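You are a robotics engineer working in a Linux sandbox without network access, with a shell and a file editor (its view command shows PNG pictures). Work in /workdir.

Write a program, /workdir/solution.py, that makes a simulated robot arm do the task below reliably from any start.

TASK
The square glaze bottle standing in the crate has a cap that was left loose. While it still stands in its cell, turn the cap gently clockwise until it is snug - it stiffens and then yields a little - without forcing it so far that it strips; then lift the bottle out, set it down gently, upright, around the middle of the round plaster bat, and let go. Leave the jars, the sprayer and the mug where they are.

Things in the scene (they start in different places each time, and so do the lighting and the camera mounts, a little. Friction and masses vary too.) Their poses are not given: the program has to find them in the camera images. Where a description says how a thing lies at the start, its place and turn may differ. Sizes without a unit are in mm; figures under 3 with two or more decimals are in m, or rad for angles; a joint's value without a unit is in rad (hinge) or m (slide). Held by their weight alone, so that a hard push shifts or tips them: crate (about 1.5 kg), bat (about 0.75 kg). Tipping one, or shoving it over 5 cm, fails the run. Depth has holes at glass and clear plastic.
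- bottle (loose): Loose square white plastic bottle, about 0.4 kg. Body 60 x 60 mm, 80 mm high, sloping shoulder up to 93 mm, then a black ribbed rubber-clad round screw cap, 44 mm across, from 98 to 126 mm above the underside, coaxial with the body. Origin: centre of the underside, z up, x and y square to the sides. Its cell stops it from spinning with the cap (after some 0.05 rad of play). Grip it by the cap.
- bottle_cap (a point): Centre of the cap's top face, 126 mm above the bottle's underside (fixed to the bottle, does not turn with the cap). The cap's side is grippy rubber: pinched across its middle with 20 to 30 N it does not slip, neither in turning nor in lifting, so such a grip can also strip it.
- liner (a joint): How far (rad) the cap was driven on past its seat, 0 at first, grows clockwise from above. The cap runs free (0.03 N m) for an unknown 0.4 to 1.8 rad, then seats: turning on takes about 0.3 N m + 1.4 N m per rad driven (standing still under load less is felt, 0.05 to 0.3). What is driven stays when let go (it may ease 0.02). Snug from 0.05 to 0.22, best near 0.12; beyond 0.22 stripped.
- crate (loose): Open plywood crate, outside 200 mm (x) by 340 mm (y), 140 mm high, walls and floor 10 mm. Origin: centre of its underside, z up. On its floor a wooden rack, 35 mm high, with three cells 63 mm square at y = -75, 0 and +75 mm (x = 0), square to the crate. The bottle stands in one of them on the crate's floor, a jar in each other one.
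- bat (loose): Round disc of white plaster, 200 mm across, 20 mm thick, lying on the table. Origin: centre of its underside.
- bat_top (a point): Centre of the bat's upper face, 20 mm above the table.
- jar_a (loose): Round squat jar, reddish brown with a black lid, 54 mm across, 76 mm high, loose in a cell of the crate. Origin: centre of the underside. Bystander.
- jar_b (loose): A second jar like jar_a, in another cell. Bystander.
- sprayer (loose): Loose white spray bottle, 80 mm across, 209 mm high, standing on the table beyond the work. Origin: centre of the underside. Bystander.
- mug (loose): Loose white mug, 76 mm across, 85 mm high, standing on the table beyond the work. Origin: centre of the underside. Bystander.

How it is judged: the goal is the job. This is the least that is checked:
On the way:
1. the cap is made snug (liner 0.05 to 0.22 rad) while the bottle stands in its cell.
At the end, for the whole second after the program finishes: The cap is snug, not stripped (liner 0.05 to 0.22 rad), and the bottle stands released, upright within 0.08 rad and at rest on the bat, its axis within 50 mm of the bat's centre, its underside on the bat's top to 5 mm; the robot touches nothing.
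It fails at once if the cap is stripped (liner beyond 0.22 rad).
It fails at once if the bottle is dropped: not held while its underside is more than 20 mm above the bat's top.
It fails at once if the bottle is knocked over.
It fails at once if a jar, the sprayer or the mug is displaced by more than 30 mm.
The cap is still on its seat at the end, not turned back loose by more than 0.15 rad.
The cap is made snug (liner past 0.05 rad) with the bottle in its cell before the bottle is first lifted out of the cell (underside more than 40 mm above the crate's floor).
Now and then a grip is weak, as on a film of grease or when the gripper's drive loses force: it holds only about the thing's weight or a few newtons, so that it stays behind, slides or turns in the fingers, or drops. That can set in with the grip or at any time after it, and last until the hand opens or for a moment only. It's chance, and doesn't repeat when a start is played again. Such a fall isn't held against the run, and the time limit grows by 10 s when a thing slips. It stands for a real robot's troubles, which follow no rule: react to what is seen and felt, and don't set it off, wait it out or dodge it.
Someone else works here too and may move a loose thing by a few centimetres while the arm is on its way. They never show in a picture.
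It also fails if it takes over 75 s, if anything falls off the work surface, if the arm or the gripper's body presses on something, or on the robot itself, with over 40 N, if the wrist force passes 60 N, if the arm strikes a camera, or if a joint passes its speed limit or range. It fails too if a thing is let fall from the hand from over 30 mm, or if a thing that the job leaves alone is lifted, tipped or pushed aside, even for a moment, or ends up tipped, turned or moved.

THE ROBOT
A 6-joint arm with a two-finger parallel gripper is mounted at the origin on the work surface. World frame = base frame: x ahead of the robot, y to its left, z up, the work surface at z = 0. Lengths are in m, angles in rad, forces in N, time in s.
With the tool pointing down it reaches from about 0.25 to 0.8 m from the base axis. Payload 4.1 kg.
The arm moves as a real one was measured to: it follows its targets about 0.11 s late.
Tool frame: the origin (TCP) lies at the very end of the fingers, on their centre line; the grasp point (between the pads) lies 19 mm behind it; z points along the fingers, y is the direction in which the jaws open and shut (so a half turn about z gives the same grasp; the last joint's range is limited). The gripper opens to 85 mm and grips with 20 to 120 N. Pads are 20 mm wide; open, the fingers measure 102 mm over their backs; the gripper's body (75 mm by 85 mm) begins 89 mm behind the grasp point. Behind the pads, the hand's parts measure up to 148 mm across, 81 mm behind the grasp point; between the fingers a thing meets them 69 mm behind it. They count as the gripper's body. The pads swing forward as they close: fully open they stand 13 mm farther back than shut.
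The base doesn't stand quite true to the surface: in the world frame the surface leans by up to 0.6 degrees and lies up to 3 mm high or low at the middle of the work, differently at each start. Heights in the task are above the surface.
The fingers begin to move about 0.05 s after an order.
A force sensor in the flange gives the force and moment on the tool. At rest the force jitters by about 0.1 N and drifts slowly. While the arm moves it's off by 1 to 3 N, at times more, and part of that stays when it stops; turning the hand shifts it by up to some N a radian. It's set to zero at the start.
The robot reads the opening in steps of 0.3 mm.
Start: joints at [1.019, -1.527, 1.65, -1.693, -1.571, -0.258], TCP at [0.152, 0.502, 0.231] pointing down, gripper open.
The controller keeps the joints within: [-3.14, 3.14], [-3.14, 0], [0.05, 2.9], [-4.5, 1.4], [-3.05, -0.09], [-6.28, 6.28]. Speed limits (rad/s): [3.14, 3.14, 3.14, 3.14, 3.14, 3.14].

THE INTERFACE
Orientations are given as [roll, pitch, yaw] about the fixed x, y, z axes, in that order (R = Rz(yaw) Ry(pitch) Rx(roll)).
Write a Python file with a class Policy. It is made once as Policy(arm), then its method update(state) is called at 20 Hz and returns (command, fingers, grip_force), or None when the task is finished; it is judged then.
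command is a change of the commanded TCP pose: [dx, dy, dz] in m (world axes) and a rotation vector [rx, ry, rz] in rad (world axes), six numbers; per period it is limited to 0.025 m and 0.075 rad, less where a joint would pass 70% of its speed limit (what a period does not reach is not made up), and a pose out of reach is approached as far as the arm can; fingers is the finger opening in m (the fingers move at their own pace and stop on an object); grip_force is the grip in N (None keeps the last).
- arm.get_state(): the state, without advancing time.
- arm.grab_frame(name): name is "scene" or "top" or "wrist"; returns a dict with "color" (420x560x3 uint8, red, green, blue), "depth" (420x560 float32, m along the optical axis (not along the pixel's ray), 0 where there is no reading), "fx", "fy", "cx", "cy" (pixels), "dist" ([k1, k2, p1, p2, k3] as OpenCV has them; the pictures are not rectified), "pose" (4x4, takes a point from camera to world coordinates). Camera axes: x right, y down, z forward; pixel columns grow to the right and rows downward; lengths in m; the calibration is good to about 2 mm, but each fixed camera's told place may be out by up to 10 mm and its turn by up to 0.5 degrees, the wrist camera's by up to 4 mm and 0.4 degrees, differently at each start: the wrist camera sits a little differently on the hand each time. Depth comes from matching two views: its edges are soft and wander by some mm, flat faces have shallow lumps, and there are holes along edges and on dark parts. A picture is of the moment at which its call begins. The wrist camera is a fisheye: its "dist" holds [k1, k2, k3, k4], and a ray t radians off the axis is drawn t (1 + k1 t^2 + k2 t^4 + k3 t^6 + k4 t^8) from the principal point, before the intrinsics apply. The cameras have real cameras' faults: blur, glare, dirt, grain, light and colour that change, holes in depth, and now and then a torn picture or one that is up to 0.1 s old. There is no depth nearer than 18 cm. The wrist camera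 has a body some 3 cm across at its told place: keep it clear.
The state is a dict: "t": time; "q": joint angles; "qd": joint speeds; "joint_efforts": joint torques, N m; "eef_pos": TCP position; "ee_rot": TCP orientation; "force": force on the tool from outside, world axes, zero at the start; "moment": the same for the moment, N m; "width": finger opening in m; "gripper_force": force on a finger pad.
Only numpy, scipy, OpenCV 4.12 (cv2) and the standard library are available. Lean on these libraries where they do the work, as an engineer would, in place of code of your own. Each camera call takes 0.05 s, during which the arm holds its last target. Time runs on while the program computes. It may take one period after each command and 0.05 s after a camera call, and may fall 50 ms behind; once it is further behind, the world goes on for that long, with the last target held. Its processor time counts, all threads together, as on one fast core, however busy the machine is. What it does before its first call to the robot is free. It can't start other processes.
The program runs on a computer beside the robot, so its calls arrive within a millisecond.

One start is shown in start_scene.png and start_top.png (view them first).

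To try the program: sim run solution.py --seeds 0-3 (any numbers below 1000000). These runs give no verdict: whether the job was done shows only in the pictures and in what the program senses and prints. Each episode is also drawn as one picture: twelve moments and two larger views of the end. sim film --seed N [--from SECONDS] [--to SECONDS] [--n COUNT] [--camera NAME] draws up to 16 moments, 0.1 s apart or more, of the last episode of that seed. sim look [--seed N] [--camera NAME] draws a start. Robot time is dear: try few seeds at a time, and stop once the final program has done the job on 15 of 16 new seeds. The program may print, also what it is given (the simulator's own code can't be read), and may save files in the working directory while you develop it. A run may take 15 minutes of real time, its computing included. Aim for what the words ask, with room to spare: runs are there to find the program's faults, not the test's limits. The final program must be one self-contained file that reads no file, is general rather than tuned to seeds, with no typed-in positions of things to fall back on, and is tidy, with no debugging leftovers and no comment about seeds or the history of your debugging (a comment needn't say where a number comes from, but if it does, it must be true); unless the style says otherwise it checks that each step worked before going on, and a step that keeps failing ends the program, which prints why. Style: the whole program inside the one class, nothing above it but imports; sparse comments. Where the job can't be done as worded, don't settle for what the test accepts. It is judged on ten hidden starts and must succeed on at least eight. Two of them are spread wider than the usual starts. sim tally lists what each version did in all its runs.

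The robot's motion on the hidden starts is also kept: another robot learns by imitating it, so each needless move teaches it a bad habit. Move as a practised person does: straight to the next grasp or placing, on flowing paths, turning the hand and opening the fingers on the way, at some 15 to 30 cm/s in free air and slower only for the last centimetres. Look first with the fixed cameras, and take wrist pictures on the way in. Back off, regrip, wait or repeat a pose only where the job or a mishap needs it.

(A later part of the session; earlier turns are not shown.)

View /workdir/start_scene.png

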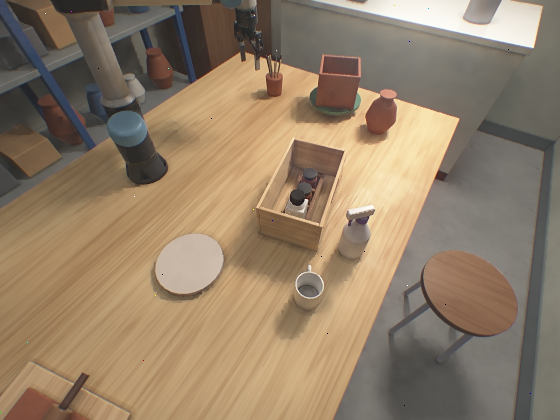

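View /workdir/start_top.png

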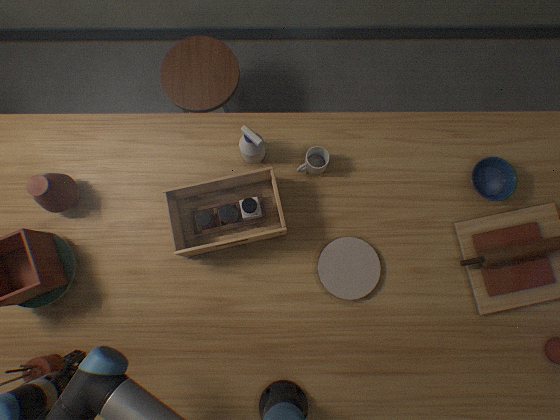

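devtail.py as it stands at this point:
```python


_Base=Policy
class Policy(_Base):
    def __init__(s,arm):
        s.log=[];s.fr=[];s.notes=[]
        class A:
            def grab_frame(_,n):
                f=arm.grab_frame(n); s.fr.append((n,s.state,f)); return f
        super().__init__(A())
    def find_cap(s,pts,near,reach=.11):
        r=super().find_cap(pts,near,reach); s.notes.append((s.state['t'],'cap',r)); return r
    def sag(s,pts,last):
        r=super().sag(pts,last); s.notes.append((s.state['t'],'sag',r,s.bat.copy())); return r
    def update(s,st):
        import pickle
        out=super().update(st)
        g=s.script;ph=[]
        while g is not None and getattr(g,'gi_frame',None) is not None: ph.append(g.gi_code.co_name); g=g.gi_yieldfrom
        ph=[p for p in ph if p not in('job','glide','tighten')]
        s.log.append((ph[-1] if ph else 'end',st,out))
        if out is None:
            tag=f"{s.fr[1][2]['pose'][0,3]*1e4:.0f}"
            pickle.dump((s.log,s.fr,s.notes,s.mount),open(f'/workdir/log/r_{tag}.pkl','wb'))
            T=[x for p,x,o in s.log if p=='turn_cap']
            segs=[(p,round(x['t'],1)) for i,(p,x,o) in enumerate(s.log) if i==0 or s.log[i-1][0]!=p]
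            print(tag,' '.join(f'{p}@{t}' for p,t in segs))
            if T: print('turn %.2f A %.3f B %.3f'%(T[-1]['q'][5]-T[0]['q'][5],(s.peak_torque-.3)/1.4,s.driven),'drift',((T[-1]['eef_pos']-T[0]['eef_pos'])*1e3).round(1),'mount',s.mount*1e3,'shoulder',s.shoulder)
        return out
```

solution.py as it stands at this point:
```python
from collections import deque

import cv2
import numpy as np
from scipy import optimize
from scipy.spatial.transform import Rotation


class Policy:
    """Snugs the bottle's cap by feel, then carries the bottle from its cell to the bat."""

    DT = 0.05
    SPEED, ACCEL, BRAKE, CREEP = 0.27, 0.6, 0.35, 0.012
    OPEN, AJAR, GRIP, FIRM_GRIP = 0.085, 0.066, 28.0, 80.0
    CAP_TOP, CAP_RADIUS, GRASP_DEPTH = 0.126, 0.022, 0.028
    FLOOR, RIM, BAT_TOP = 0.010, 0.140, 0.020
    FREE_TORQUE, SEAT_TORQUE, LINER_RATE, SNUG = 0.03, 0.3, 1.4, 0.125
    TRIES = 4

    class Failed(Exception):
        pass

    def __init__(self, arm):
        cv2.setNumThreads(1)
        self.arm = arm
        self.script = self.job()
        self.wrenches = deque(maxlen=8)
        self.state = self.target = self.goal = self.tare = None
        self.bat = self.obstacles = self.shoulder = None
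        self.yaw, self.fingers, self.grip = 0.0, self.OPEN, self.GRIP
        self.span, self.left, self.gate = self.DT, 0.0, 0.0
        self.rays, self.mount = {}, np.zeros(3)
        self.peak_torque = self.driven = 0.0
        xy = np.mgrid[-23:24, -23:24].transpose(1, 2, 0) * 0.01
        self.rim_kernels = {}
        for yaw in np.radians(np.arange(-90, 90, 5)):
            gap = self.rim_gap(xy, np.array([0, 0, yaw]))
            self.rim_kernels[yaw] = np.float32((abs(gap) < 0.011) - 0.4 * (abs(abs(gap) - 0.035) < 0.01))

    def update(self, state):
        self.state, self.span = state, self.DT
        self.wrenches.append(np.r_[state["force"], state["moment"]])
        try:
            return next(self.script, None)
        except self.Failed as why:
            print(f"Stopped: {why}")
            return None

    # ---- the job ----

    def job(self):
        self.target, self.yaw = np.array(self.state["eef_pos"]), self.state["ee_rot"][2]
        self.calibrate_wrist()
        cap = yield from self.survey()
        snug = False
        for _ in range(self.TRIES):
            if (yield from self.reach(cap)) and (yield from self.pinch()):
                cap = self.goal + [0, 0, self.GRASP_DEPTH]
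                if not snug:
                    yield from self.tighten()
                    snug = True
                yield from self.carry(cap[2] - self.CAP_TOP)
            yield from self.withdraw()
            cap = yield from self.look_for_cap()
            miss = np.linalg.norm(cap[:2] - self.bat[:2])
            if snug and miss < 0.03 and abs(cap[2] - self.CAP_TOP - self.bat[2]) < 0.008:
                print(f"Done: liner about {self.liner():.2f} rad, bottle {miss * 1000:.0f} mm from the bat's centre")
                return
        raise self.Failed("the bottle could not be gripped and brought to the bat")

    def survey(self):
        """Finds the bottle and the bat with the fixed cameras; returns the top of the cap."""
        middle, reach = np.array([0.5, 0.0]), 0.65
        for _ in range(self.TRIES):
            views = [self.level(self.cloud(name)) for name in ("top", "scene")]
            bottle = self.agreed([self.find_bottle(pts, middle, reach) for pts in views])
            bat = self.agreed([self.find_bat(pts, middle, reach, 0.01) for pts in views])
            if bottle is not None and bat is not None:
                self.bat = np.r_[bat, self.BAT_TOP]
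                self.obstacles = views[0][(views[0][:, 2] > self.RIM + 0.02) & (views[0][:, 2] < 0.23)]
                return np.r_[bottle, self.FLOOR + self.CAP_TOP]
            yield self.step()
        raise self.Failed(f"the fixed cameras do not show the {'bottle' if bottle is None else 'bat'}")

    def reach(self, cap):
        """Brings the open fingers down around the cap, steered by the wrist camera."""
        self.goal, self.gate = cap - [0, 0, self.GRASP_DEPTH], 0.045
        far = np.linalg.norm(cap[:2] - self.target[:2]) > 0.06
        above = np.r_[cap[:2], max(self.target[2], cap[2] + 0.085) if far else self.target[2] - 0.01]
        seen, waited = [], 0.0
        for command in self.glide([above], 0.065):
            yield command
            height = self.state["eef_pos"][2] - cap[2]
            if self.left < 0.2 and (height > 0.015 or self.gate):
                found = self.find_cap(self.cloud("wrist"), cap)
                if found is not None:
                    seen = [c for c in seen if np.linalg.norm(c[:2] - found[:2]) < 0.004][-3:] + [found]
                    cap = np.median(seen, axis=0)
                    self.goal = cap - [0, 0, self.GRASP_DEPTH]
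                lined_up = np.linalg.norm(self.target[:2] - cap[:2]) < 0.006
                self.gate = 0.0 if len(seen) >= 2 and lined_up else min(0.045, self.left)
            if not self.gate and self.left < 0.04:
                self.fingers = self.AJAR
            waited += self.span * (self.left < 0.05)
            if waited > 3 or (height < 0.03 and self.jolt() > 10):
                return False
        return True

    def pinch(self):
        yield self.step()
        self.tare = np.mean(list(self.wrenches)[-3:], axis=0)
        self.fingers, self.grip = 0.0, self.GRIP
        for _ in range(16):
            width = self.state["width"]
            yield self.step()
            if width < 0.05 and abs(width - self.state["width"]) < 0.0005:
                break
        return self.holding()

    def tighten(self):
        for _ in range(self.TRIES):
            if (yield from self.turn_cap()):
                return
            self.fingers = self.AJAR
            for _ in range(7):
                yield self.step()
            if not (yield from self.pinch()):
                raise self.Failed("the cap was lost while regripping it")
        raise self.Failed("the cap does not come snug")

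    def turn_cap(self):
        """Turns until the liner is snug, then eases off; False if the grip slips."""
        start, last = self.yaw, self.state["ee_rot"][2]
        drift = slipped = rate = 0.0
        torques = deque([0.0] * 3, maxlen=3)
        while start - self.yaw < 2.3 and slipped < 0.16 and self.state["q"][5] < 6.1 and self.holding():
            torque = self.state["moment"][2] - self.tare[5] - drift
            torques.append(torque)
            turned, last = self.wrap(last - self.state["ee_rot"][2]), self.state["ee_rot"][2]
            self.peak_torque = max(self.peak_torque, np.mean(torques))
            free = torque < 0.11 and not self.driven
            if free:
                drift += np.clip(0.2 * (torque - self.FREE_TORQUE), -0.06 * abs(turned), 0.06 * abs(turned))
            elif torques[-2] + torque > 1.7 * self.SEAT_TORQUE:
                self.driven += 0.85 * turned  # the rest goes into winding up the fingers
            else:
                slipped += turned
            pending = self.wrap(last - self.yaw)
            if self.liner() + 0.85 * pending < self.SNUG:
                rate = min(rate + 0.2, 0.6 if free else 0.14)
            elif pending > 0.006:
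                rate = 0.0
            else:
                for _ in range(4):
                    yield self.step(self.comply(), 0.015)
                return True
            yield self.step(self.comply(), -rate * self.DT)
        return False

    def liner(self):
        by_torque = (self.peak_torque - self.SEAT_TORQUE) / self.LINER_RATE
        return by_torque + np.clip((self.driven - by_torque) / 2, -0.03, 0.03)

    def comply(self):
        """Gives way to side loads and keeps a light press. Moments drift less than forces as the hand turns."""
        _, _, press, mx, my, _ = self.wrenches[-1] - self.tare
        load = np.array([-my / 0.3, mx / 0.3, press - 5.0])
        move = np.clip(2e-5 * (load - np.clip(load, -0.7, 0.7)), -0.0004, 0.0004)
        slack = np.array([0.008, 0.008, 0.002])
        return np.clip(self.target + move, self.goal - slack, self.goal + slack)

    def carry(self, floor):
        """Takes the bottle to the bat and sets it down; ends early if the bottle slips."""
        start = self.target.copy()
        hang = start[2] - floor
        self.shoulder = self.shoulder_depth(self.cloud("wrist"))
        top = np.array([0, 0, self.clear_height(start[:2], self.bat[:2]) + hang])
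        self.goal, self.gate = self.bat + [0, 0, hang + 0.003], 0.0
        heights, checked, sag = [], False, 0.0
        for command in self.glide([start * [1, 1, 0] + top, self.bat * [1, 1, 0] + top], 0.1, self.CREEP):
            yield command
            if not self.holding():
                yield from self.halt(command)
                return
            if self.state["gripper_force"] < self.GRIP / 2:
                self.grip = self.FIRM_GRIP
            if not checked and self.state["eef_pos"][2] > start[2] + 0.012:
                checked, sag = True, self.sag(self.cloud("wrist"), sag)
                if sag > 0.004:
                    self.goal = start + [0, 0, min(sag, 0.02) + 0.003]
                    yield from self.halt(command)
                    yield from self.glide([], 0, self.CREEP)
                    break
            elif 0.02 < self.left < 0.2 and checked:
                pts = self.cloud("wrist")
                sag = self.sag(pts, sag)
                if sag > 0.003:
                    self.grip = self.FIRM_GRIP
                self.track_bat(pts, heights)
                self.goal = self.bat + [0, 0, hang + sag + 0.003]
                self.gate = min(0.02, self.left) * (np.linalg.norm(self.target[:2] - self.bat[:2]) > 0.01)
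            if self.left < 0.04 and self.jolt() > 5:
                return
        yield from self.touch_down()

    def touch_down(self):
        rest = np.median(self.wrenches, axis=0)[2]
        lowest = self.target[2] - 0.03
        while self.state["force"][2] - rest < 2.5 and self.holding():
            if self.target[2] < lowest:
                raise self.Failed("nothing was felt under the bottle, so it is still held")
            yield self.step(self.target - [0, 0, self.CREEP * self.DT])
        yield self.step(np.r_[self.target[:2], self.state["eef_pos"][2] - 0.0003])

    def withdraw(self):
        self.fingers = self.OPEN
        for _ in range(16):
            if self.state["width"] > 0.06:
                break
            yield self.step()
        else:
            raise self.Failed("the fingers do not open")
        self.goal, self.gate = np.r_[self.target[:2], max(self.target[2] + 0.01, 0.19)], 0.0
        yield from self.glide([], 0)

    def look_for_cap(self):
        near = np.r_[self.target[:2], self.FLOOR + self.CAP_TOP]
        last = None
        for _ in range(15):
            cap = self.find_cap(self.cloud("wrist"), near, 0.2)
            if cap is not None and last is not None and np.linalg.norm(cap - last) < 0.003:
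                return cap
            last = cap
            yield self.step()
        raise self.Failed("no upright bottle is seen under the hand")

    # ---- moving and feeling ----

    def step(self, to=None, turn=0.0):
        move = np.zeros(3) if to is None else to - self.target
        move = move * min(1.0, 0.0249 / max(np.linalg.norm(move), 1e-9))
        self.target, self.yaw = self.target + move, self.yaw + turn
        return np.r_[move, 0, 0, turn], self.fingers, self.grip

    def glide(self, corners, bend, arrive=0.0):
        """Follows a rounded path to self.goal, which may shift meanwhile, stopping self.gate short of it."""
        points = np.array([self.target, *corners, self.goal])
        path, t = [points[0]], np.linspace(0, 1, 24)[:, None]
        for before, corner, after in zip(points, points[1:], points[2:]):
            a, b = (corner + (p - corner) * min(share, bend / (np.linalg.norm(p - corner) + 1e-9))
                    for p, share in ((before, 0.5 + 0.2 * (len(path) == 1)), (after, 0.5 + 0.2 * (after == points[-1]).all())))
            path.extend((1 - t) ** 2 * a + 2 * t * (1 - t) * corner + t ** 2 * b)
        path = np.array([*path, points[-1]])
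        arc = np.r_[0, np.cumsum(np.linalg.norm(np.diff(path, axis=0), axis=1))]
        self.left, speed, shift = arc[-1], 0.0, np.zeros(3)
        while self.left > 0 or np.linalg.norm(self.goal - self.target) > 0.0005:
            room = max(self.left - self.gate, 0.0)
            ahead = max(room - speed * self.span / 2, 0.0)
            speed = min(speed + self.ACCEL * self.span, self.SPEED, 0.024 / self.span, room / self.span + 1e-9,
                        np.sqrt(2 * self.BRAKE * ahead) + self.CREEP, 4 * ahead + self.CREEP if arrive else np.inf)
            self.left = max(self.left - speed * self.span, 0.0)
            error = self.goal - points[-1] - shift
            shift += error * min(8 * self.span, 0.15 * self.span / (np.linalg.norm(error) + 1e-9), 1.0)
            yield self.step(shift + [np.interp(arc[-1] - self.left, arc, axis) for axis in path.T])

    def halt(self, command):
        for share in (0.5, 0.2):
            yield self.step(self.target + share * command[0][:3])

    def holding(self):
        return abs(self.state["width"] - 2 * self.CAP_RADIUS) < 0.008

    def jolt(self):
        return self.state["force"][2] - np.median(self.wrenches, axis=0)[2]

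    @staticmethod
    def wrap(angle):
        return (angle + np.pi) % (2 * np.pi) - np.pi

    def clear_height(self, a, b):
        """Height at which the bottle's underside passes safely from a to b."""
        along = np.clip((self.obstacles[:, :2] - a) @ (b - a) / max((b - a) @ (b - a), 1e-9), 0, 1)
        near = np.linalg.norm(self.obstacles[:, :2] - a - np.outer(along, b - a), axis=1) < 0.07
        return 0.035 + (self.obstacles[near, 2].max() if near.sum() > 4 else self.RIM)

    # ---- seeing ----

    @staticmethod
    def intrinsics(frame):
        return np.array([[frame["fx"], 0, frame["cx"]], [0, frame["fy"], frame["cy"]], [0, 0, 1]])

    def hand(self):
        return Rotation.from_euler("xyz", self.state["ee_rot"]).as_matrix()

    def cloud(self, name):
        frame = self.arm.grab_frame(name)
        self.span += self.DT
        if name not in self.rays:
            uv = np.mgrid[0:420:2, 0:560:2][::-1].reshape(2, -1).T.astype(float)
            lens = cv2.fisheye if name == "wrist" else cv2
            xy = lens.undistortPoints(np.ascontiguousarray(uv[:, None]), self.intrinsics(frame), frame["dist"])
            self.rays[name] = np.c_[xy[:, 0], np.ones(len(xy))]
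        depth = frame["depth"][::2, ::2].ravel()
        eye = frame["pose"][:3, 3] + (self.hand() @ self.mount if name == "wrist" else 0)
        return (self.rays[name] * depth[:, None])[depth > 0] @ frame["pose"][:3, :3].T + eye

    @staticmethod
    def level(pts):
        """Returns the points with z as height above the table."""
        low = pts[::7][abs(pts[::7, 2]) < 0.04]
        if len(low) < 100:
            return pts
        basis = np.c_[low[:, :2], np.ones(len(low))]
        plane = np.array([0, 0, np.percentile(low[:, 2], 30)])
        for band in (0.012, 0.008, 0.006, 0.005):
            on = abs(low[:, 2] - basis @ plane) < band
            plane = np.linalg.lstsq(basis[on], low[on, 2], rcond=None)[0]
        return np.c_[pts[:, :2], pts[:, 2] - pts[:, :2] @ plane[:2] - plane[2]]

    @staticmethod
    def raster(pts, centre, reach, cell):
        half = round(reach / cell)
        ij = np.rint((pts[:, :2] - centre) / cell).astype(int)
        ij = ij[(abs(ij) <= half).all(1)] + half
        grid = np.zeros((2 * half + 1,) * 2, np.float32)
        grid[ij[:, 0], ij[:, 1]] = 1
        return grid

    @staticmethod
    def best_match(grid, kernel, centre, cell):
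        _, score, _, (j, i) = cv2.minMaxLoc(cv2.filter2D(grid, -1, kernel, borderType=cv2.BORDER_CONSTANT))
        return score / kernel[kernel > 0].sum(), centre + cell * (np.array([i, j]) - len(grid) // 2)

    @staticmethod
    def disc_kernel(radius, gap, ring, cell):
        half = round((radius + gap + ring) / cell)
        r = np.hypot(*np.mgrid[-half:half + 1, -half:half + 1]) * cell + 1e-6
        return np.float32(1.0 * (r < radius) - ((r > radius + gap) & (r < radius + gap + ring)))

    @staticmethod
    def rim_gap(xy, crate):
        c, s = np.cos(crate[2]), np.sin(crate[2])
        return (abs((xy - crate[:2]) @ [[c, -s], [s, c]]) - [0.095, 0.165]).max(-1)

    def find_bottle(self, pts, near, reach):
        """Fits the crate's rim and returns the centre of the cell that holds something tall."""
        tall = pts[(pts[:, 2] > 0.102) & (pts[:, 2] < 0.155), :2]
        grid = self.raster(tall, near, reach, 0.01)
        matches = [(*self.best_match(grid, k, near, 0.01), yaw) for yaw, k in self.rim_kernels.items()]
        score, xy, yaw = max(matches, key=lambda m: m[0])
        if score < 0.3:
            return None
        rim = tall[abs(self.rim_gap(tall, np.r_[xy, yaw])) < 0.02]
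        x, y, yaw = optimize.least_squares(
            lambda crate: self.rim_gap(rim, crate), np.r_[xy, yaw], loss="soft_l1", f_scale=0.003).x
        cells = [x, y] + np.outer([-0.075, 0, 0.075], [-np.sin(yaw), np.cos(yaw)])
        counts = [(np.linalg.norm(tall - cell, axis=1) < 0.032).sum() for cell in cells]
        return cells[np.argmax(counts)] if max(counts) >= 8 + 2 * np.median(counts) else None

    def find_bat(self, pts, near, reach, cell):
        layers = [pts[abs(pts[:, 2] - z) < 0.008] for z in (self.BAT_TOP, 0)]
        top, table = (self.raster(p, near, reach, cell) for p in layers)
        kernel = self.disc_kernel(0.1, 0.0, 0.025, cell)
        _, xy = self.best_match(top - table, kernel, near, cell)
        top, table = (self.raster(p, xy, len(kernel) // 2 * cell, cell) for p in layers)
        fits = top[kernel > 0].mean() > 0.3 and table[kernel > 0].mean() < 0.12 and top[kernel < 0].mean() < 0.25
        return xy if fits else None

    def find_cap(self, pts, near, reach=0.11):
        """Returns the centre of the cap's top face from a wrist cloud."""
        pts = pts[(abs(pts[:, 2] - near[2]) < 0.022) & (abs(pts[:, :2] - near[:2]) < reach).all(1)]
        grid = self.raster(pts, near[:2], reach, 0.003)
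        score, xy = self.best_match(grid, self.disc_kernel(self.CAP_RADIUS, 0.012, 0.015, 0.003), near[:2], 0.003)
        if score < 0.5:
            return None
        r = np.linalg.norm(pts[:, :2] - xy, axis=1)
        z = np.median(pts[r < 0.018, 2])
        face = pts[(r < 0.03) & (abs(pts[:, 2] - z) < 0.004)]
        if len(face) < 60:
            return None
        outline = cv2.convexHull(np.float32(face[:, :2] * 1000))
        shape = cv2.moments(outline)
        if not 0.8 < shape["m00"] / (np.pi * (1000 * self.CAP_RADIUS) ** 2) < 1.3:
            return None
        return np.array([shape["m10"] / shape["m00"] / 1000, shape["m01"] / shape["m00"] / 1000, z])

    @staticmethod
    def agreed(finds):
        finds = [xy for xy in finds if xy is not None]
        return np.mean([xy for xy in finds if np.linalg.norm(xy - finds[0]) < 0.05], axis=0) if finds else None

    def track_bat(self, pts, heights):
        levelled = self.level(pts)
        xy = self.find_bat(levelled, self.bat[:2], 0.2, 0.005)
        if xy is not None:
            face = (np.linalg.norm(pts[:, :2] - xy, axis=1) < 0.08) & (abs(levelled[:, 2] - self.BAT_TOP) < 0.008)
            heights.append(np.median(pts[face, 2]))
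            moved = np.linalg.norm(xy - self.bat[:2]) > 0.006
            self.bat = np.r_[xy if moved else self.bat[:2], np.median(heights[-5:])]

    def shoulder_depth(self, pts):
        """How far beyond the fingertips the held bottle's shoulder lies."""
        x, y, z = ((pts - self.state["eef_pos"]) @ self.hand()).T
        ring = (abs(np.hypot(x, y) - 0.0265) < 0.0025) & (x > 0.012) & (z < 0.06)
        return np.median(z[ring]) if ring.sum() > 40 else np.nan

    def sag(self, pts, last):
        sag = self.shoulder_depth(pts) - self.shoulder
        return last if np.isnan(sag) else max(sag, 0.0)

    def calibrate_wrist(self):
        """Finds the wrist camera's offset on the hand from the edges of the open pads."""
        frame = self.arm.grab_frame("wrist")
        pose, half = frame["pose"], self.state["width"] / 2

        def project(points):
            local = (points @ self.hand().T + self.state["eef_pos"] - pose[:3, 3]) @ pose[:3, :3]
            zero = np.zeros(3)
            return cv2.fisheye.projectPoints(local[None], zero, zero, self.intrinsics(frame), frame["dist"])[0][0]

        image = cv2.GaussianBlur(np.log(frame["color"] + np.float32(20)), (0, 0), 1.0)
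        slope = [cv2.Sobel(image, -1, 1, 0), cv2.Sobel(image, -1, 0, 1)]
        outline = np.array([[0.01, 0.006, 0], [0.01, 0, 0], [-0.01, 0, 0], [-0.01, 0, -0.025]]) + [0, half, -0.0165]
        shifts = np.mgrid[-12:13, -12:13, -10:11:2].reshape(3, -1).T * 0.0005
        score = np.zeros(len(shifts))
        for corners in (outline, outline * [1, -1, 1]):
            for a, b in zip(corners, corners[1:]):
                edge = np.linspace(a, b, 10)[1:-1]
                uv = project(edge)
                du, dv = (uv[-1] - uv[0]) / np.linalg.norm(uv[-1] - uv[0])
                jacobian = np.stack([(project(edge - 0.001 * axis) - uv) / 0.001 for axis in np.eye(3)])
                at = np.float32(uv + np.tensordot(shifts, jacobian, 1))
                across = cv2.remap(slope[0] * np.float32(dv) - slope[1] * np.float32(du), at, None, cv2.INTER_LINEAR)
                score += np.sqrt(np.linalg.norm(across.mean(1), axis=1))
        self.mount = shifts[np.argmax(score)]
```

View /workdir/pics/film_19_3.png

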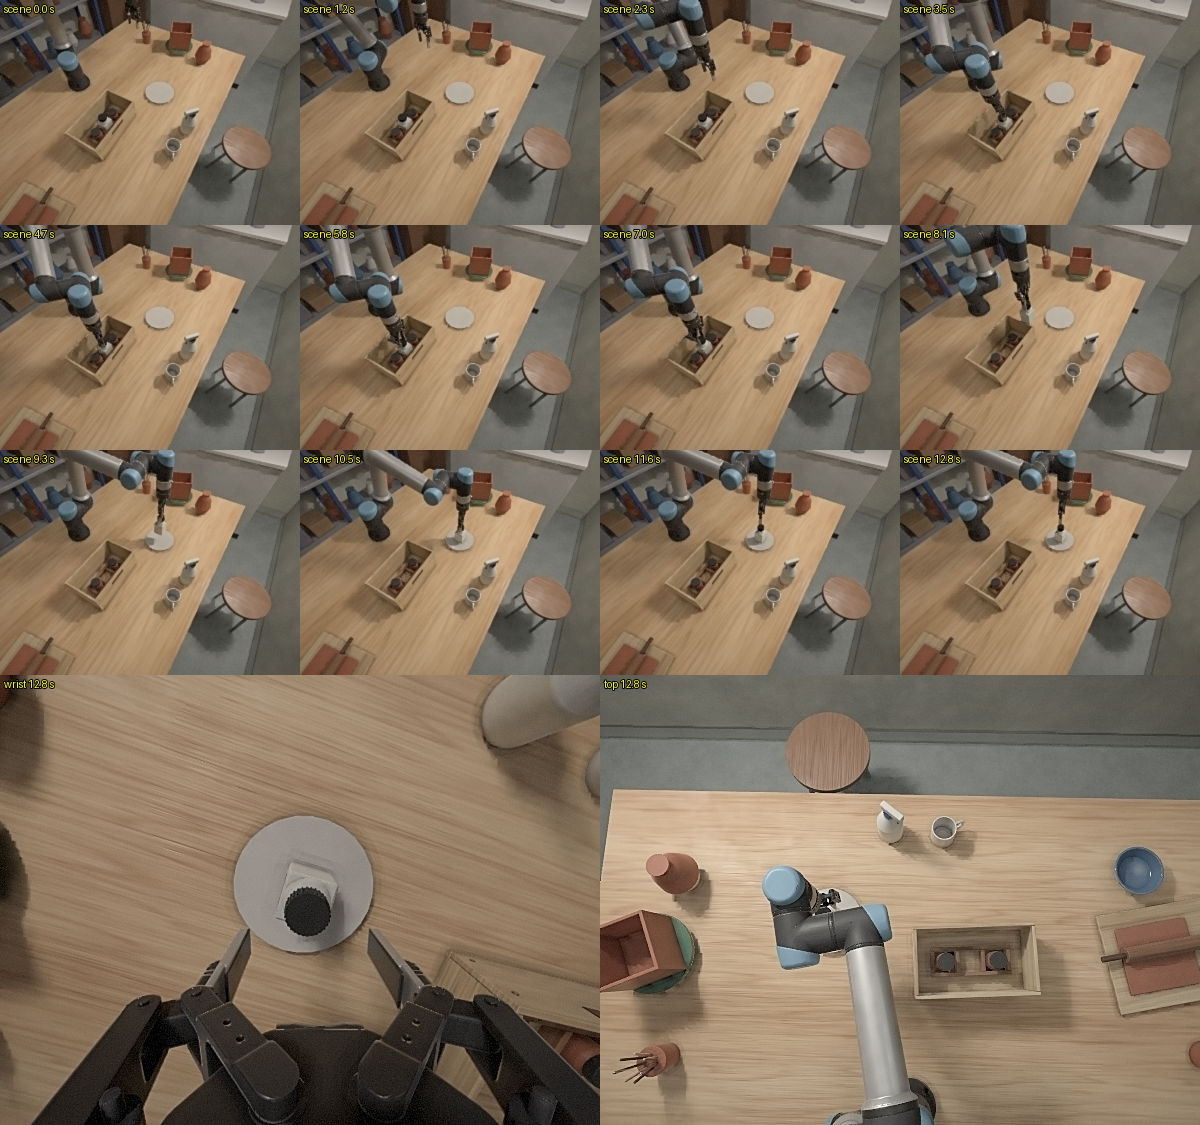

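```bash
cd /workdir; python3 - <<'E'
s=open('solution.py').read()
def R(a,b):
    global s
    assert s.count(a)==1,a
    s=s.replace(a,b)
R('''                for _ in range(4):
                    yield self.step(self.comply(), 0.015)
''','''                for _ in range(2):
                    yield self.step(self.comply(), 0.01)
''')
R('0.3, 1.4, 0.125','0.3, 1.4, 0.12')
s=s.replace('0.85 * turned','0.9 * turned').replace('0.85 * pending','0.9 * pending')
R('''self.left, speed, shift = arc[-1], 0.0, np.zeros(3)
''','''self.left, self.span, speed, shift = arc[-1], self.DT, 0.0, np.zeros(3)
''')
R('''np.sqrt(2 * self.BRAKE * ahead) + self.CREEP, 4 * ahead + self.CREEP if arrive else np.inf)''','''self.CREEP + min(np.sqrt(2 * self.BRAKE * ahead), easing * ahead))''')
R('def glide(self, corners, bend, arrive=0.0):','def glide(self, corners, bend, easing):')
R('self.glide([above], 0.065)','self.glide([above], 0.065, 5)')
R('0.1, self.CREEP):','0.1, 4):')
R('self.glide([], 0, self.CREEP)','self.glide([], 0, 4)')
R('self.glide([], 0)','self.glide([], 0, 10)')
R('self.bat[:2]) > 0.006','self.bat[:2]) > 0.01')
R('''            cap = self.find_cap(self.cloud("wrist"), near, 0.2)
''','''            pts = self.cloud("wrist")
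            cap = self.find_cap(pts, near, 0.2)
            self.track_bat(pts, [])
''')
R('miss < 0.03 ','miss < 0.035 ')
open('solution.py','w').write(s)
s=open('devtail.py').read()
R('''        if out is None:
''','''        if out is None:
            s.arm.grab_frame('top');s.arm.grab_frame('scene')
''')
open('devtail.py','w').write(s)
E
cat > chk.py <<'E'
import pickle,sys,numpy as np,cv2
from scipy import optimize
from solution import Policy
np.set_printoptions(precision=1,suppress=True)
class A:
    def grab_frame(s,n): return s.f
a=A();p=Policy(a);ims=[]
for tag in sys.argv[1:]:
    log,fr,notes,m=pickle.load(open(f'log/r_{tag}.pkl','rb'));out=[];row=[]
    for n,i,j in(('top',1,-2),('scene',2,-1)):
        c0=None;res=[]
        for k in(i,j):
            a.f=fr[k][2];pts=p.level(p.cloud(n));tall=pts[(pts[:,2]>.102)&(pts[:,2]<.155),:2]
            if c0 is None:
                W=np.array([.5,0]);g=p.raster(tall,W,.65,.01)
                _,xy,yaw=max([(*p.best_match(g,K,W,.01),y) for y,K in p.rim_kernels.items()],key=lambda m:m[0]);c0=np.r_[xy,yaw]
            rim=tall[abs(p.rim_gap(tall,c0))<.02]
            res.append(optimize.least_squares(lambda c:p.rim_gap(rim,c),c0,loss='soft_l1',f_scale=.003).x)
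        out.append((res[1]-res[0])*1000)
    print(tag,'crate shift mm,mm,mrad',*out)
E
cat solution.py devtail.py > dev.py; sim run dev.py --seeds 12-21 | tee out.txt | grep -v drawn; python3 chk.py $(grep -o '^    [0-9]\{4\} ' out.txt)
```

```text
seed 12: ran (13.75 s)
  peaks (forces smoothed over 0.04 s; joint_speed as a share of its limit): {'wrist_N': 8.57, 'joint_speed': 0.27}
  printed:
    Done: liner about 0.12 rad, bottle 1 mm from the bat's centre
    3736 reach@0.0 pinch@4.0 turn_cap@4.3 carry@7.8 touch_down@10.8 withdraw@11.2 look_for_cap@12.2 end@12.3
    turn 1.69 A 0.124 B 0.116 drift [ 0.3  0.2 -0. ] mount [-1.5  1.   3. ] shoulder 0.017197536385015894
seed 13: ran (14.7 s)
  peaks (forces smoothed over 0.04 s; joint_speed as a share of its limit): {'wrist_N': 7.68, 'joint_speed': 0.24}; upsets: ['bat was moved 32 mm at 2.3 s']
  printed:
    Done: liner about 0.13 rad, bottle 0 mm from the bat's centre
    4085 reach@0.0 pinch@4.2 turn_cap@4.6 carry@8.8 touch_down@11.8 withdraw@12.2 look_for_cap@13.2 end@13.2
    turn 1.87 A 0.113 B 0.140 drift [ 0.9 -0.4  0.1] mount [ 0.  -1.5  2. ] shoulder 0.017692704361654963
seed 14: ran (15.55 s)
  peaks (forces smoothed over 0.04 s; joint_speed as a share of its limit): {'wrist_N': 8.94, 'joint_speed': 0.22}
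  printed:
    Done: liner about 0.12 rad, bottle 9 mm from the bat's centre
    3903 reach@0.0 pinch@4.5 turn_cap@4.9 carry@8.8 touch_down@12.7 withdraw@13.0 look_for_cap@14.0 end@14.1
    turn 1.96 A 0.125 B 0.115 drift [ 0.1 -0.1 -0.1] mount [1.5 0.  1. ] shoulder 0.01720647881896633
seed 15: ran (12.1 s)
  peaks (forces smoothed over 0.04 s; joint_speed as a share of its limit): {'wrist_N': 7.37, 'joint_speed': 0.23}
  printed:
    Done: liner about 0.13 rad, bottle 0 mm from the bat's centre
    3730 reach@0.0 pinch@3.0 turn_cap@3.4 carry@5.7 touch_down@9.2 withdraw@9.6 look_for_cap@10.6 end@10.7
    turn 0.90 A 0.118 B 0.136 drift [-0.7  0.5  0. ] mount [-0.5  4.5  3. ] shoulder 0.01691954404387618
seed 16: ran (15.2 s)
  peaks (forces smoothed over 0.04 s; joint_speed as a share of its limit): {'wrist_N': 7.8, 'joint_speed': 0.25}; upsets: ['bat was moved 20 mm at 11.3 s']
  printed:
    Done: liner about 0.12 rad, bottle 1 mm from the bat's centre
    3743 reach@0.0 pinch@5.0 turn_cap@5.3 carry@8.1 touch_down@12.4 withdraw@12.7 look_for_cap@13.7 end@13.8
    turn 1.18 A 0.102 B 0.141 drift [-0.4  0.9  0. ] mount [2.5 1.  2. ] shoulder 0.017843607326428788
seed 17: ran (12.9 s)
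  peaks (forces smoothed over 0.04 s; joint_speed as a share of its limit): {'wrist_N': 8.75, 'joint_speed': 0.24}
  printed:
    Done: liner about 0.12 rad, bottle 1 mm from the bat's centre
    3986 reach@0.0 pinch@3.4 turn_cap@3.8 carry@7.0 touch_down@10.1 withdraw@10.3 look_for_cap@11.3 end@11.4
    turn 1.49 A 0.127 B 0.111 drift [-1.1  0.8 -0. ] mount [-2.5  1.   2. ] shoulder 0.016288258373694468
seed 18: ran (13.8 s)
  peaks (forces smoothed over 0.04 s; joint_speed as a share of its limit): {'wrist_N': 7.75, 'joint_speed': 0.22}; upsets: ['bat was moved 35 mm at 10.1 s']
  printed:
    Done: liner about 0.12 rad, bottle 1 mm from the bat's centre
    3764 reach@0.0 pinch@4.6 turn_cap@5.0 carry@7.8 touch_down@11.0 withdraw@11.2 look_for_cap@12.2 end@12.3
    turn 1.25 A 0.118 B 0.130 drift [-0.4  0.9 -0.1] mount [ 2.  -0.5  3. ] shoulder 0.016603638977379376
seed 19: ran (14.15 s)
  peaks (forces smoothed over 0.04 s; joint_speed as a share of its limit): {'wrist_N': 7.99, 'joint_speed': 0.24}
  printed:
    Done: liner about 0.12 rad, bottle 1 mm from the bat's centre
    3933 reach@0.0 pinch@4.5 turn_cap@4.8 carry@7.3 touch_down@11.2 withdraw@11.6 look_for_cap@12.6 end@12.7
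    turn 1.09 A 0.126 B 0.122 drift [ 0.6 -0.  -0. ] mount [ 1.   2.5 -1. ] shoulder 0.01688988187988985
seed 20: ran (15.3 s)
  peaks (forces smoothed over 0.04 s; joint_speed as a share of its limit): {'wrist_N': 11.78, 'joint_speed': 0.24}; upsets: ['bat was moved 26 mm at 1.5 s']
  printed:
    Done: liner about 0.12 rad, bottle 1 mm from the bat's centre
    3904 reach@0.0 pinch@4.5 turn_cap@4.8 carry@8.6 touch_down@12.2 withdraw@12.8 look_for_cap@13.8 end@13.8
    turn 1.83 A 0.133 B 0.109 drift [-0.3  1.   0.1] mount [0.  0.5 2. ] shoulder 0.01724046801721906
seed 21: ran (13.0 s)
  peaks (forces smoothed over 0.04 s; joint_speed as a share of its limit): {'wrist_N': 10.59, 'joint_speed': 0.24}
  printed:
    Done: liner about 0.12 rad, bottle 1 mm from the bat's centre
    4092 reach@0.0 pinch@3.4 turn_cap@3.8 carry@7.5 touch_down@10.2 withdraw@10.5 look_for_cap@11.4 end@11.6
    turn 1.73 A 0.108 B 0.128 drift [ 0.9 -0.4  0.2] mount [-1.  0.  1.] shoulder 0.017704906724274584
10 run
3736 crate shift mm,mm,mrad [ 0.8  1.3 -6.7] [-0.3 -0.1 -0.1]
4085 crate shift mm,mm,mrad [ 0.5 -0.6 -3.1] [-0.1  0.3  3. ]
3903 crate shift mm,mm,mrad [ 0.2 -0.5  5.1] [-0.1  0.1  1.2]
3730 crate shift mm,mm,mrad [-0.2 -0.6 -7.9] [ 0.  -0.  -2.7]
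3743 crate shift mm,mm,mrad [ 0.7  1.  -1.5] [ 0.1 -0.2 -0.8]
3986 crate shift mm,mm,mrad [-0.5 -0.5 -3.7] [-0.3 -0.1 -3.7]
3764 crate shift mm,mm,mrad [ 0.3 -0.1  8.9] [-0.4 -0.2  3.4]
3933 crate shift mm,mm,mrad [ 0.3  0.5 -5.8] [ 0.1 -0.4 -0.6]
3904 crate shift mm,mm,mrad [0.2 0.3 2.3] [-0.1 -0.1  2.3]
4092 crate shift mm,mm,mrad [0.8 0.8 4.3] [0.2 0.5 0.7]
```

```bash
cd /workdir; cat > st.py <<'E'
import pickle,glob,numpy as np
for fn in sorted(glob.glob('log/r_*')):
    log,fr,notes,m=pickle.load(open(fn,'rb'))
    tp=[s['t'] for p,s,o in log if p=='pinch'][0];g=[s['eef_pos'] for p,s,o in log if p=='turn_cap'][0]+[0,0,.028]
    print(fn[6:10],' '.join('-' if n[2] is None else '%.0f/%.0f'%(np.linalg.norm(n[2][:2]-g[:2])*1e3,(n[2][2]-g[2])*1e3) for n in notes if n[1]=='cap' and n[0]<tp),'| maxsag %.1f'%(1e3*max(n[2] for n in notes if n[1]=='sag')),'| mingf',round(min(s['gripper_force'] for p,s,o in log if p in('turn_cap','carry')),1))
E
python3 st.py
python3 - <<'E'
s=open('solution.py').read()
def R(a,b):
    global s
    assert s.count(a)==1,a
    s=s.replace(a,b)
def F(name,nxt,new):
    global s
    i=s.index(f'    def {name}(');j=s.index(nxt,i)
    s=s[:i]+new+s[j:]
F('job','    def survey(','''    def job(self):
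        self.target, self.yaw = np.array(self.state["eef_pos"]), self.state["ee_rot"][2]
        self.calibrate_wrist()
        cap = yield from self.survey()
        snug = False
        for _ in range(self.TRIES):
            if (yield from self.reach(cap)) and (yield from self.pinch()):
                if not snug:
                    yield from self.repeat(self.turn_cap, "the cap does not come snug")
                    snug = True
                yield from self.repeat(self.carry, "the bottle keeps slipping from the grip")
            yield from self.withdraw()
            cap = yield from self.look_for_cap()
            miss = np.linalg.norm(cap[:2] - self.bat[:2])
            if snug and miss < 0.035 and abs(cap[2] - self.CAP_TOP - self.bat[2]) < 0.008:
                print(f"Done: liner about {self.liner():.2f} rad, bottle {miss * 1000:.0f} mm from the bat's centre")
                return
        raise self.Failed("the bottle could not be gripped and brought to the bat")

    def repeat(self, action, trouble):
        """Runs an action on the held cap, with a fresh grip each time it reports a slip."""
        for _ in range(self.TRIES):
            if (yield from action()):
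                return
            yield from self.let_go(self.AJAR)
            self.goal, self.gate = self.grasp.copy(), 0.0
            yield from self.glide([], 0, 10)
            yield self.step()
            if not (yield from self.pinch()):
                raise self.Failed("the cap was lost while regripping it")
        raise self.Failed(trouble)

''')
F('reach','    def liner(','''    def reach(self, cap):
        """Brings the open fingers down around the cap, steered by the wrist camera."""
        self.goal, self.gate = cap - [0, 0, self.GRASP_DEPTH], 0.045
        far = np.linalg.norm(cap[:2] - self.target[:2]) > 0.08
        above = np.r_[cap[:2], max(self.target[2], cap[2] + 0.085) if far else self.target[2]]
        closest = self.nearest_on(self.target, above, np.array([[0, 0, above[2]]]))[0]
        radius = np.linalg.norm(closest[:2])
        around_base = [closest * [0.3 / radius, 0.3 / radius, 1]] if far and radius < 0.28 else []
        seen, waited = [], 0.0
        for command in self.glide([*around_base, above], 0.065, 5):
            yield command
            height = self.state["eef_pos"][2] - cap[2]
            if self.left < 0.2 and (height > 0.015 or self.gate):
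                found = self.find_cap(self.cloud("wrist"), cap)
                if found is not None:
                    seen = [c for c in seen if np.linalg.norm(c[:2] - found[:2]) < 0.004][-3:] + [found]
                if len(seen) >= 2:
                    cap = np.median(seen, axis=0)
                    self.goal = cap - [0, 0, self.GRASP_DEPTH]
                lined_up = len(seen) >= 2 and np.linalg.norm(self.target[:2] - cap[:2]) < 0.006
                self.gate = 0.0 if lined_up else 0.045
            if not self.gate and self.left < 0.04:
                self.fingers = self.AJAR
            waited += self.span * (self.left < 0.05)
            if waited > 3 or (height < 0.03 and self.jolt() > 10):
                return False
        return True

    def pinch(self):
        yield self.step()
        self.grasp, self.tare = self.target.copy(), np.mean(list(self.wrenches)[-3:], axis=0)
        self.fingers, self.grip = 0.0, self.GRIP
        for _ in range(16):
            width = self.state["width"]
            yield self.step()
            if width < 0.05 and abs(width - self.state["width"]) < 0.0005:
                break
        return self.holding()

    def turn_cap(self):
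        """Turns until the liner is snug, then eases off; False if the grip slips."""
        start, last = self.yaw, self.state["ee_rot"][2]
        drift = stalled = reached = rate = 0.0
        torques = deque([0.0] * 3, maxlen=3)
        while start - self.yaw < 2.15 and stalled < 0.16 and self.holding() and not self.limp():
            if self.state["q"][5] > 6.1:
                raise self.Failed("the wrist has no turn left and the cap is not snug")
            torque = self.state["moment"][2] - self.tare[5] - drift
            torques.append(torque)
            turned, last = self.wrap(last - self.state["ee_rot"][2]), self.state["ee_rot"][2]
            self.peak_torque = max(self.peak_torque, np.mean(torques))
            free = torque < 0.11 and not self.driven
            if free:
                drift += np.clip(0.2 * (torque - self.FREE_TORQUE), -0.06 * abs(turned), 0.06 * abs(turned))
            elif np.mean(torques) > reached + 0.03:
                reached, stalled = np.mean(torques), 0.0
            else:
                stalled += turned
            if torques[-2] + torque > 1.7 * self.SEAT_TORQUE:
                self.driven += self.DRIVEN_SHARE * turned
            pending = self.wrap(last - self.yaw)
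            if self.liner() + self.DRIVEN_SHARE * pending < self.SNUG:
                rate = min(rate + 0.2, 0.6 if free else 0.14)
            elif pending > 0.006:
                rate = 0.0
            else:
                for _ in range(2):
                    yield self.step(self.comply(), 0.01)
                return True
            yield self.step(self.comply(), -rate * self.DT)
        return False

''')
R('self.goal - slack, self.goal + slack','self.grasp - slack, self.grasp + slack')
F('carry','    def look_for_cap(','''    def carry(self):
        """Takes the bottle to the bat and sets it down; False if it stayed behind and needs a new grip."""
        start = self.target.copy()
        hang = self.CAP_TOP - self.GRASP_DEPTH
        self.shoulder, self.sag = self.shoulder_depth(self.cloud("wrist")), 0.0
        top = self.clear_height(start, self.bat) + hang
        self.goal, self.gate = self.bat + [0, 0, hang + 0.003], 0.0
        heights, checked = [], False
        for command in self.glide([np.r_[start[:2], top], np.r_[self.bat[:2], top]], 0.1, 4):
            yield command
            if not self.holding():
                yield from self.halt(command)
                return True
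            if not checked and self.state["eef_pos"][2] > start[2] + 0.006:
                checked = True
                self.track_sag(self.cloud("wrist"))
                if self.sag > 0.003 or self.limp():
                    yield from self.put_back(start)
                    return not self.holding()
            elif checked and 0.008 < self.left < 0.2:
                pts = self.cloud("wrist")
                self.track_sag(pts)
                self.track_bat(pts, heights)
                self.goal = self.bat + [0, 0, hang + self.sag + 0.003]
            if self.sag > 0.003 or self.limp():
                self.grip = self.FIRM_GRIP
            self.gate = 0.02 * (np.linalg.norm(self.target[:2] - self.bat[:2]) > 0.012)
            if self.left < 0.04 and self.jolt() > 5:
                return True
        if not (yield from self.touch_down(self.target[2] - 0.03)):
            raise self.Failed("nothing was felt under the bottle, so it is still held")
        return True

    def put_back(self, start):
        self.goal, self.gate = start + [0, 0, self.sag + 0.002], 0.0
        for command in self.glide([], 0, 4):
            yield command
            self.track_sag(self.cloud("wrist"))
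            self.goal = start + [0, 0, self.sag + 0.002]
            if not self.holding() or self.jolt() > 8:
                return
        yield from self.touch_down(max(start[2], self.target[2] - 0.005))

    def touch_down(self, lowest):
        rest = np.median(self.wrenches, axis=0)[2]
        while self.state["force"][2] - rest < 2.5 and self.holding():
            if self.target[2] < lowest:
                return False
            yield self.step(self.target - [0, 0, self.CREEP * self.DT])
        yield self.step(np.r_[self.target[:2], self.state["eef_pos"][2] - 0.0003])
        return True

    def let_go(self, opening):
        self.fingers = opening
        for _ in range(20):
            if self.state["width"] > 0.06:
                return
            yield self.step()
        raise self.Failed("the fingers do not open")

    def withdraw(self):
        yield from self.let_go(self.OPEN)
        self.goal, self.gate = np.r_[self.target[:2], max(self.target[2], 0.19)], 0.0
        yield from self.glide([], 0, 10)

''')
F('glide','    def halt(','''    def glide(self, corners, bend, easing):
        """Follows a rounded path to self.goal, which may shift meanwhile, waiting self.gate short of it."""
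        points = np.array([self.target, *corners, self.goal])
        legs = np.diff(points, axis=0)
        shares = np.full(len(legs), 0.5)
        shares[[0, -1]] = 0.7
        cuts = legs * np.minimum(shares, bend / (np.linalg.norm(legs, axis=1) + 1e-9))[:, None]
        t = np.linspace(0, 1, 24)[:, None]
        bends = [corner - (1 - t) ** 2 * a + t ** 2 * b for corner, a, b in zip(corners, cuts, cuts[1:])]
        path = np.vstack([points[0], *bends, points[-1]])
        arc = np.r_[0, np.cumsum(np.linalg.norm(np.diff(path, axis=0), axis=1))]
        self.left, self.span, speed, shift = arc[-1], self.DT, 0.0, np.zeros(3)
        while self.left > 0 or np.linalg.norm(self.goal - self.target) > 0.0005:
            room = max(self.left - self.gate, 0.0)
            ahead = max(room - speed * self.span / 2, 0.0)
            speed = min(speed + self.ACCEL * self.span, self.SPEED, min(0.024, room + 1e-9) / self.span,
                        self.CREEP + min(np.sqrt(2 * self.BRAKE * ahead), easing * ahead))
            self.left = max(self.left - speed * self.span, 0.0)
            error = self.goal - points[-1] - shift
            shift += error * min(8 * self.span, 0.15 * self.span / (np.linalg.norm(error) + 1e-9), 1.0)
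            yield self.step(shift + [np.interp(arc[-1] - self.left, arc, axis) for axis in path.T])

''')
R('''    def jolt(self):''','''    def limp(self):
        return self.state["gripper_force"] < self.GRIP / 2

    def jolt(self):''')
F('clear_height','    # ---- seeing','''    @staticmethod
    def nearest_on(a, b, pts):
        return a + np.outer(np.clip((pts - a) @ (b - a) / max((b - a) @ (b - a), 1e-9), 0, 1), b - a)

    def clear_height(self, a, b):
        """Height at which the bottle's underside passes safely from a to b."""
        xy = self.obstacles[:, :2]
        in_way = np.linalg.norm(xy - self.nearest_on(a[:2], b[:2], xy), axis=1) < 0.07
        if in_way.sum() > 4:
            return self.obstacles[in_way, 2].max() + 0.035
        return (self.RIM if np.linalg.norm((a - b)[:2]) > 0.12 else self.BAT_TOP) + 0.035

''')
F('sag','    def calibrate_wrist(','''    def track_sag(self, pts):
        sag = self.shoulder_depth(pts) - self.shoulder
        if not np.isnan(sag):
            self.sag = np.clip(sag, 0.0, self.GRASP_DEPTH)

''')
R('''        return np.mean([xy for xy in finds if np.linalg.norm(xy - finds[0]) < 0.05], axis=0) if finds else None
''','''        return np.mean(finds, axis=0) if finds and np.linalg.norm(finds[0] - finds[-1]) < 0.055 else None
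''')
R('''    TRIES = 4
''','''    DRIVEN_SHARE = 0.9  # of the hand's turn under load; the rest winds up the fingers
    TRIES = 4
''')
R('self.goal = self.tare = None','self.goal = self.grasp = self.tare = None')
R('self.peak_torque = self.driven = 0.0','self.peak_torque = self.driven = self.sag = 0.0')
open('solution.py','w').write(s)
s=open('devtail.py').read()
R('''    def sag(s,pts,last):
        r=super().sag(pts,last); s.notes.append((s.state['t'],'sag',r,s.bat.copy())); return r
''','''    def track_sag(s,pts):
        super().track_sag(pts); s.notes.append((s.state['t'],'sag',s.sag,s.bat.copy()))
''')
R("'tighten'","'repeat','let_go'")
open('devtail.py','w').write(s)
E
cat > inject.py <<'E'


_Dev=Policy
class Policy(_Dev):
    """Emulated faults: the fingers are held just off the cap until the program next opens them."""
    def update(s,st):
        if not hasattr(s,'on'): s.on=False; s.fired=set()
        if s.on and s.spoof: st=dict(st,gripper_force=28.0)
        out=super().update(st)
        if out is None: return None
        ph=s.log[-1][0]
        def fire(k,w=.047):
            if k not in s.fired: s.fired.add(k); s.on=True; s.w=w; s.spoof=True; print('inject',k,round(st['t'],2))
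        if 'turn' in MODE and ph=='turn_cap': fire('turn')
        if 'seat' in MODE and ph=='turn_cap' and s.driven>.05: fire('seat')
        if 'lift' in MODE and ph=='carry': fire('lift')
        if 'drop' in MODE and ph=='carry' and st['eef_pos'][2]>.122 and s.sag<.003: fire('drop',.06); s.until=st['t']+.15
        if 'blind' in MODE and 'b' not in s.fired: s.fired.add('b')
        if s.on and (out[1]>0 or st['t']>getattr(s,'until',1e9)>0 and s.w==.06): s.on=False
        return (out[0],s.w,out[2]) if s.on else out
    def survey(s):
        cap=yield from super().survey()
        return cap+(np.array([.03,-.03,0]) if 'moved' in MODE else 0)
E
for m in "turn,lift 22" "seat,moved 23" "drop 24"; do set -- $m; (cat solution.py devtail.py; echo "MODE='$1'"; cat inject.py) > inj.py; sim run inj.py --seeds $2; done
```

```text
3730 - - 2/0 0/0 0/0 0/-0 0/-0 0/-0 0/-0 | maxsag 0.4 | mingf 27.5
3736 - 2/0 1/0 1/-0 0/-0 1/-0 0/-0 0/-0 0/-0 | maxsag 0.8 | mingf 28.3
3737 - - - 0/-0 0/-0 0/-0 0/-0 1/-0 | maxsag 0.0 | mingf 28.3
3743 - - 1/-0 1/-0 1/-0 0/-0 0/-1 0/-0 | maxsag 0.4 | mingf 28.5
3752 0/0 1/-0 1/-0 0/-0 1/-0 0/-0 0/-0 0/-0 0/-0 | maxsag 0.4 | mingf 28.2
3764 - - - 1/-1 1/-1 0/-0 1/-0 0/-0 0/-0 | maxsag 0.3 | mingf 28.5
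3781 2/0 1/0 1/0 1/-0 1/-0 0/-0 0/-0 0/-0 | maxsag 0.7 | mingf 27.8
3864 - - - 1/-0 1/-0 0/-0 0/-0 0/-0 0/-0 | maxsag 0.4 | mingf 28.3
3903 - - - 0/-1 0/-0 0/-0 0/-0 0/-0 | maxsag 1.5 | mingf 28.4
3904 - - 1/0 1/0 0/-0 0/-0 0/-0 0/-0 0/-0 | maxsag 1.3 | mingf 28.1
3933 - - 2/-0 1/-0 1/-0 0/-0 0/-0 0/-0 0/-0 | maxsag 0.5 | mingf 28.1
3986 - - - 0/-0 0/-0 0/-0 0/-0 0/-0 0/-0 | maxsag 0.3 | mingf 27.8
4085 - 2/-0 1/-0 0/-0 0/-0 0/-0 0/-0 0/-0 | maxsag 0.6 | mingf 27.9
4092 - - - 0/-0 0/-0 0/-0 0/-0 0/-0 1/-0 | maxsag 0.7 | mingf 27.8
seed 22: ran (20.5 s)
  peaks (forces smoothed over 0.04 s; joint_speed as a share of its limit): {'wrist_N': 7.85, 'joint_speed': 0.22}
  printed:
    inject turn 4.55
    inject lift 11.55
    Done: liner about 0.12 rad, bottle 1 mm from the bat's centre
    3728 reach@0.0 pinch@4.2 turn_cap@4.5 end@8.2 pinch@8.5 turn_cap@8.8 carry@11.6 put_back@11.8 touch_down@12.8 end@13.2 pinch@13.9 carry@14.2 touch_down@17.6 withdraw@17.9 look_for_cap@18.9 end@19.1
    turn 3.35 A 0.107 B 0.129 drift [0.4 0.7 0. ] mount [ 1.5  0.  -1. ] shoulder 0.01695703123961568
seed 22 drawn, picture: /workdir/pics/film_30_22.png
1 run
seed 23: ran (14.75 s)
  peaks (forces smoothed over 0.04 s; joint_speed as a share of its limit): {'wrist_N': 9.06, 'joint_speed': 0.23}; upsets: ['bat was moved 27 mm at 10.6 s']
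  printed:
    inject seat 5.6
    Done: liner about 0.12 rad, bottle 1 mm from the bat's centre
    3829 reach@0.0 pinch@3.5 turn_cap@3.9 end@6.7 pinch@7.0 turn_cap@7.3 carry@8.2 touch_down@11.8 withdraw@12.2 look_for_cap@13.2 end@13.3
    turn 1.09 A 0.109 B 0.131 drift [-0.1  0.1 -0. ] mount [1. 0. 4.] shoulder 0.015301094076141556
seed 23 drawn, picture: /workdir/pics/film_31_23.png
1 run
seed 24: ran (16.8 s)
  peaks (forces smoothed over 0.04 s; joint_speed as a share of its limit): {'wrist_N': 9.66, 'joint_speed': 0.23}; upsets: ['bat was moved 35 mm at 1.8 s']
  printed:
    inject drop 8.5
    Done: liner about 0.12 rad, bottle 0 mm from the bat's centre
    3777 reach@0.0 pinch@4.8 turn_cap@5.1 carry@8.1 halt@8.7 withdraw@8.8 look_for_cap@8.8 reach@8.9 pinch@10.0 carry@10.3 touch_down@13.9 withdraw@14.2 look_for_cap@15.2 end@15.3
    turn 1.35 A 0.103 B 0.135 drift [ 1.5  0.5 -0. ] mount [-3.   3.5 -1. ] shoulder 0.01703464001270433
seed 24 drawn, picture: /workdir/pics/film_32_24.png
1 run
```

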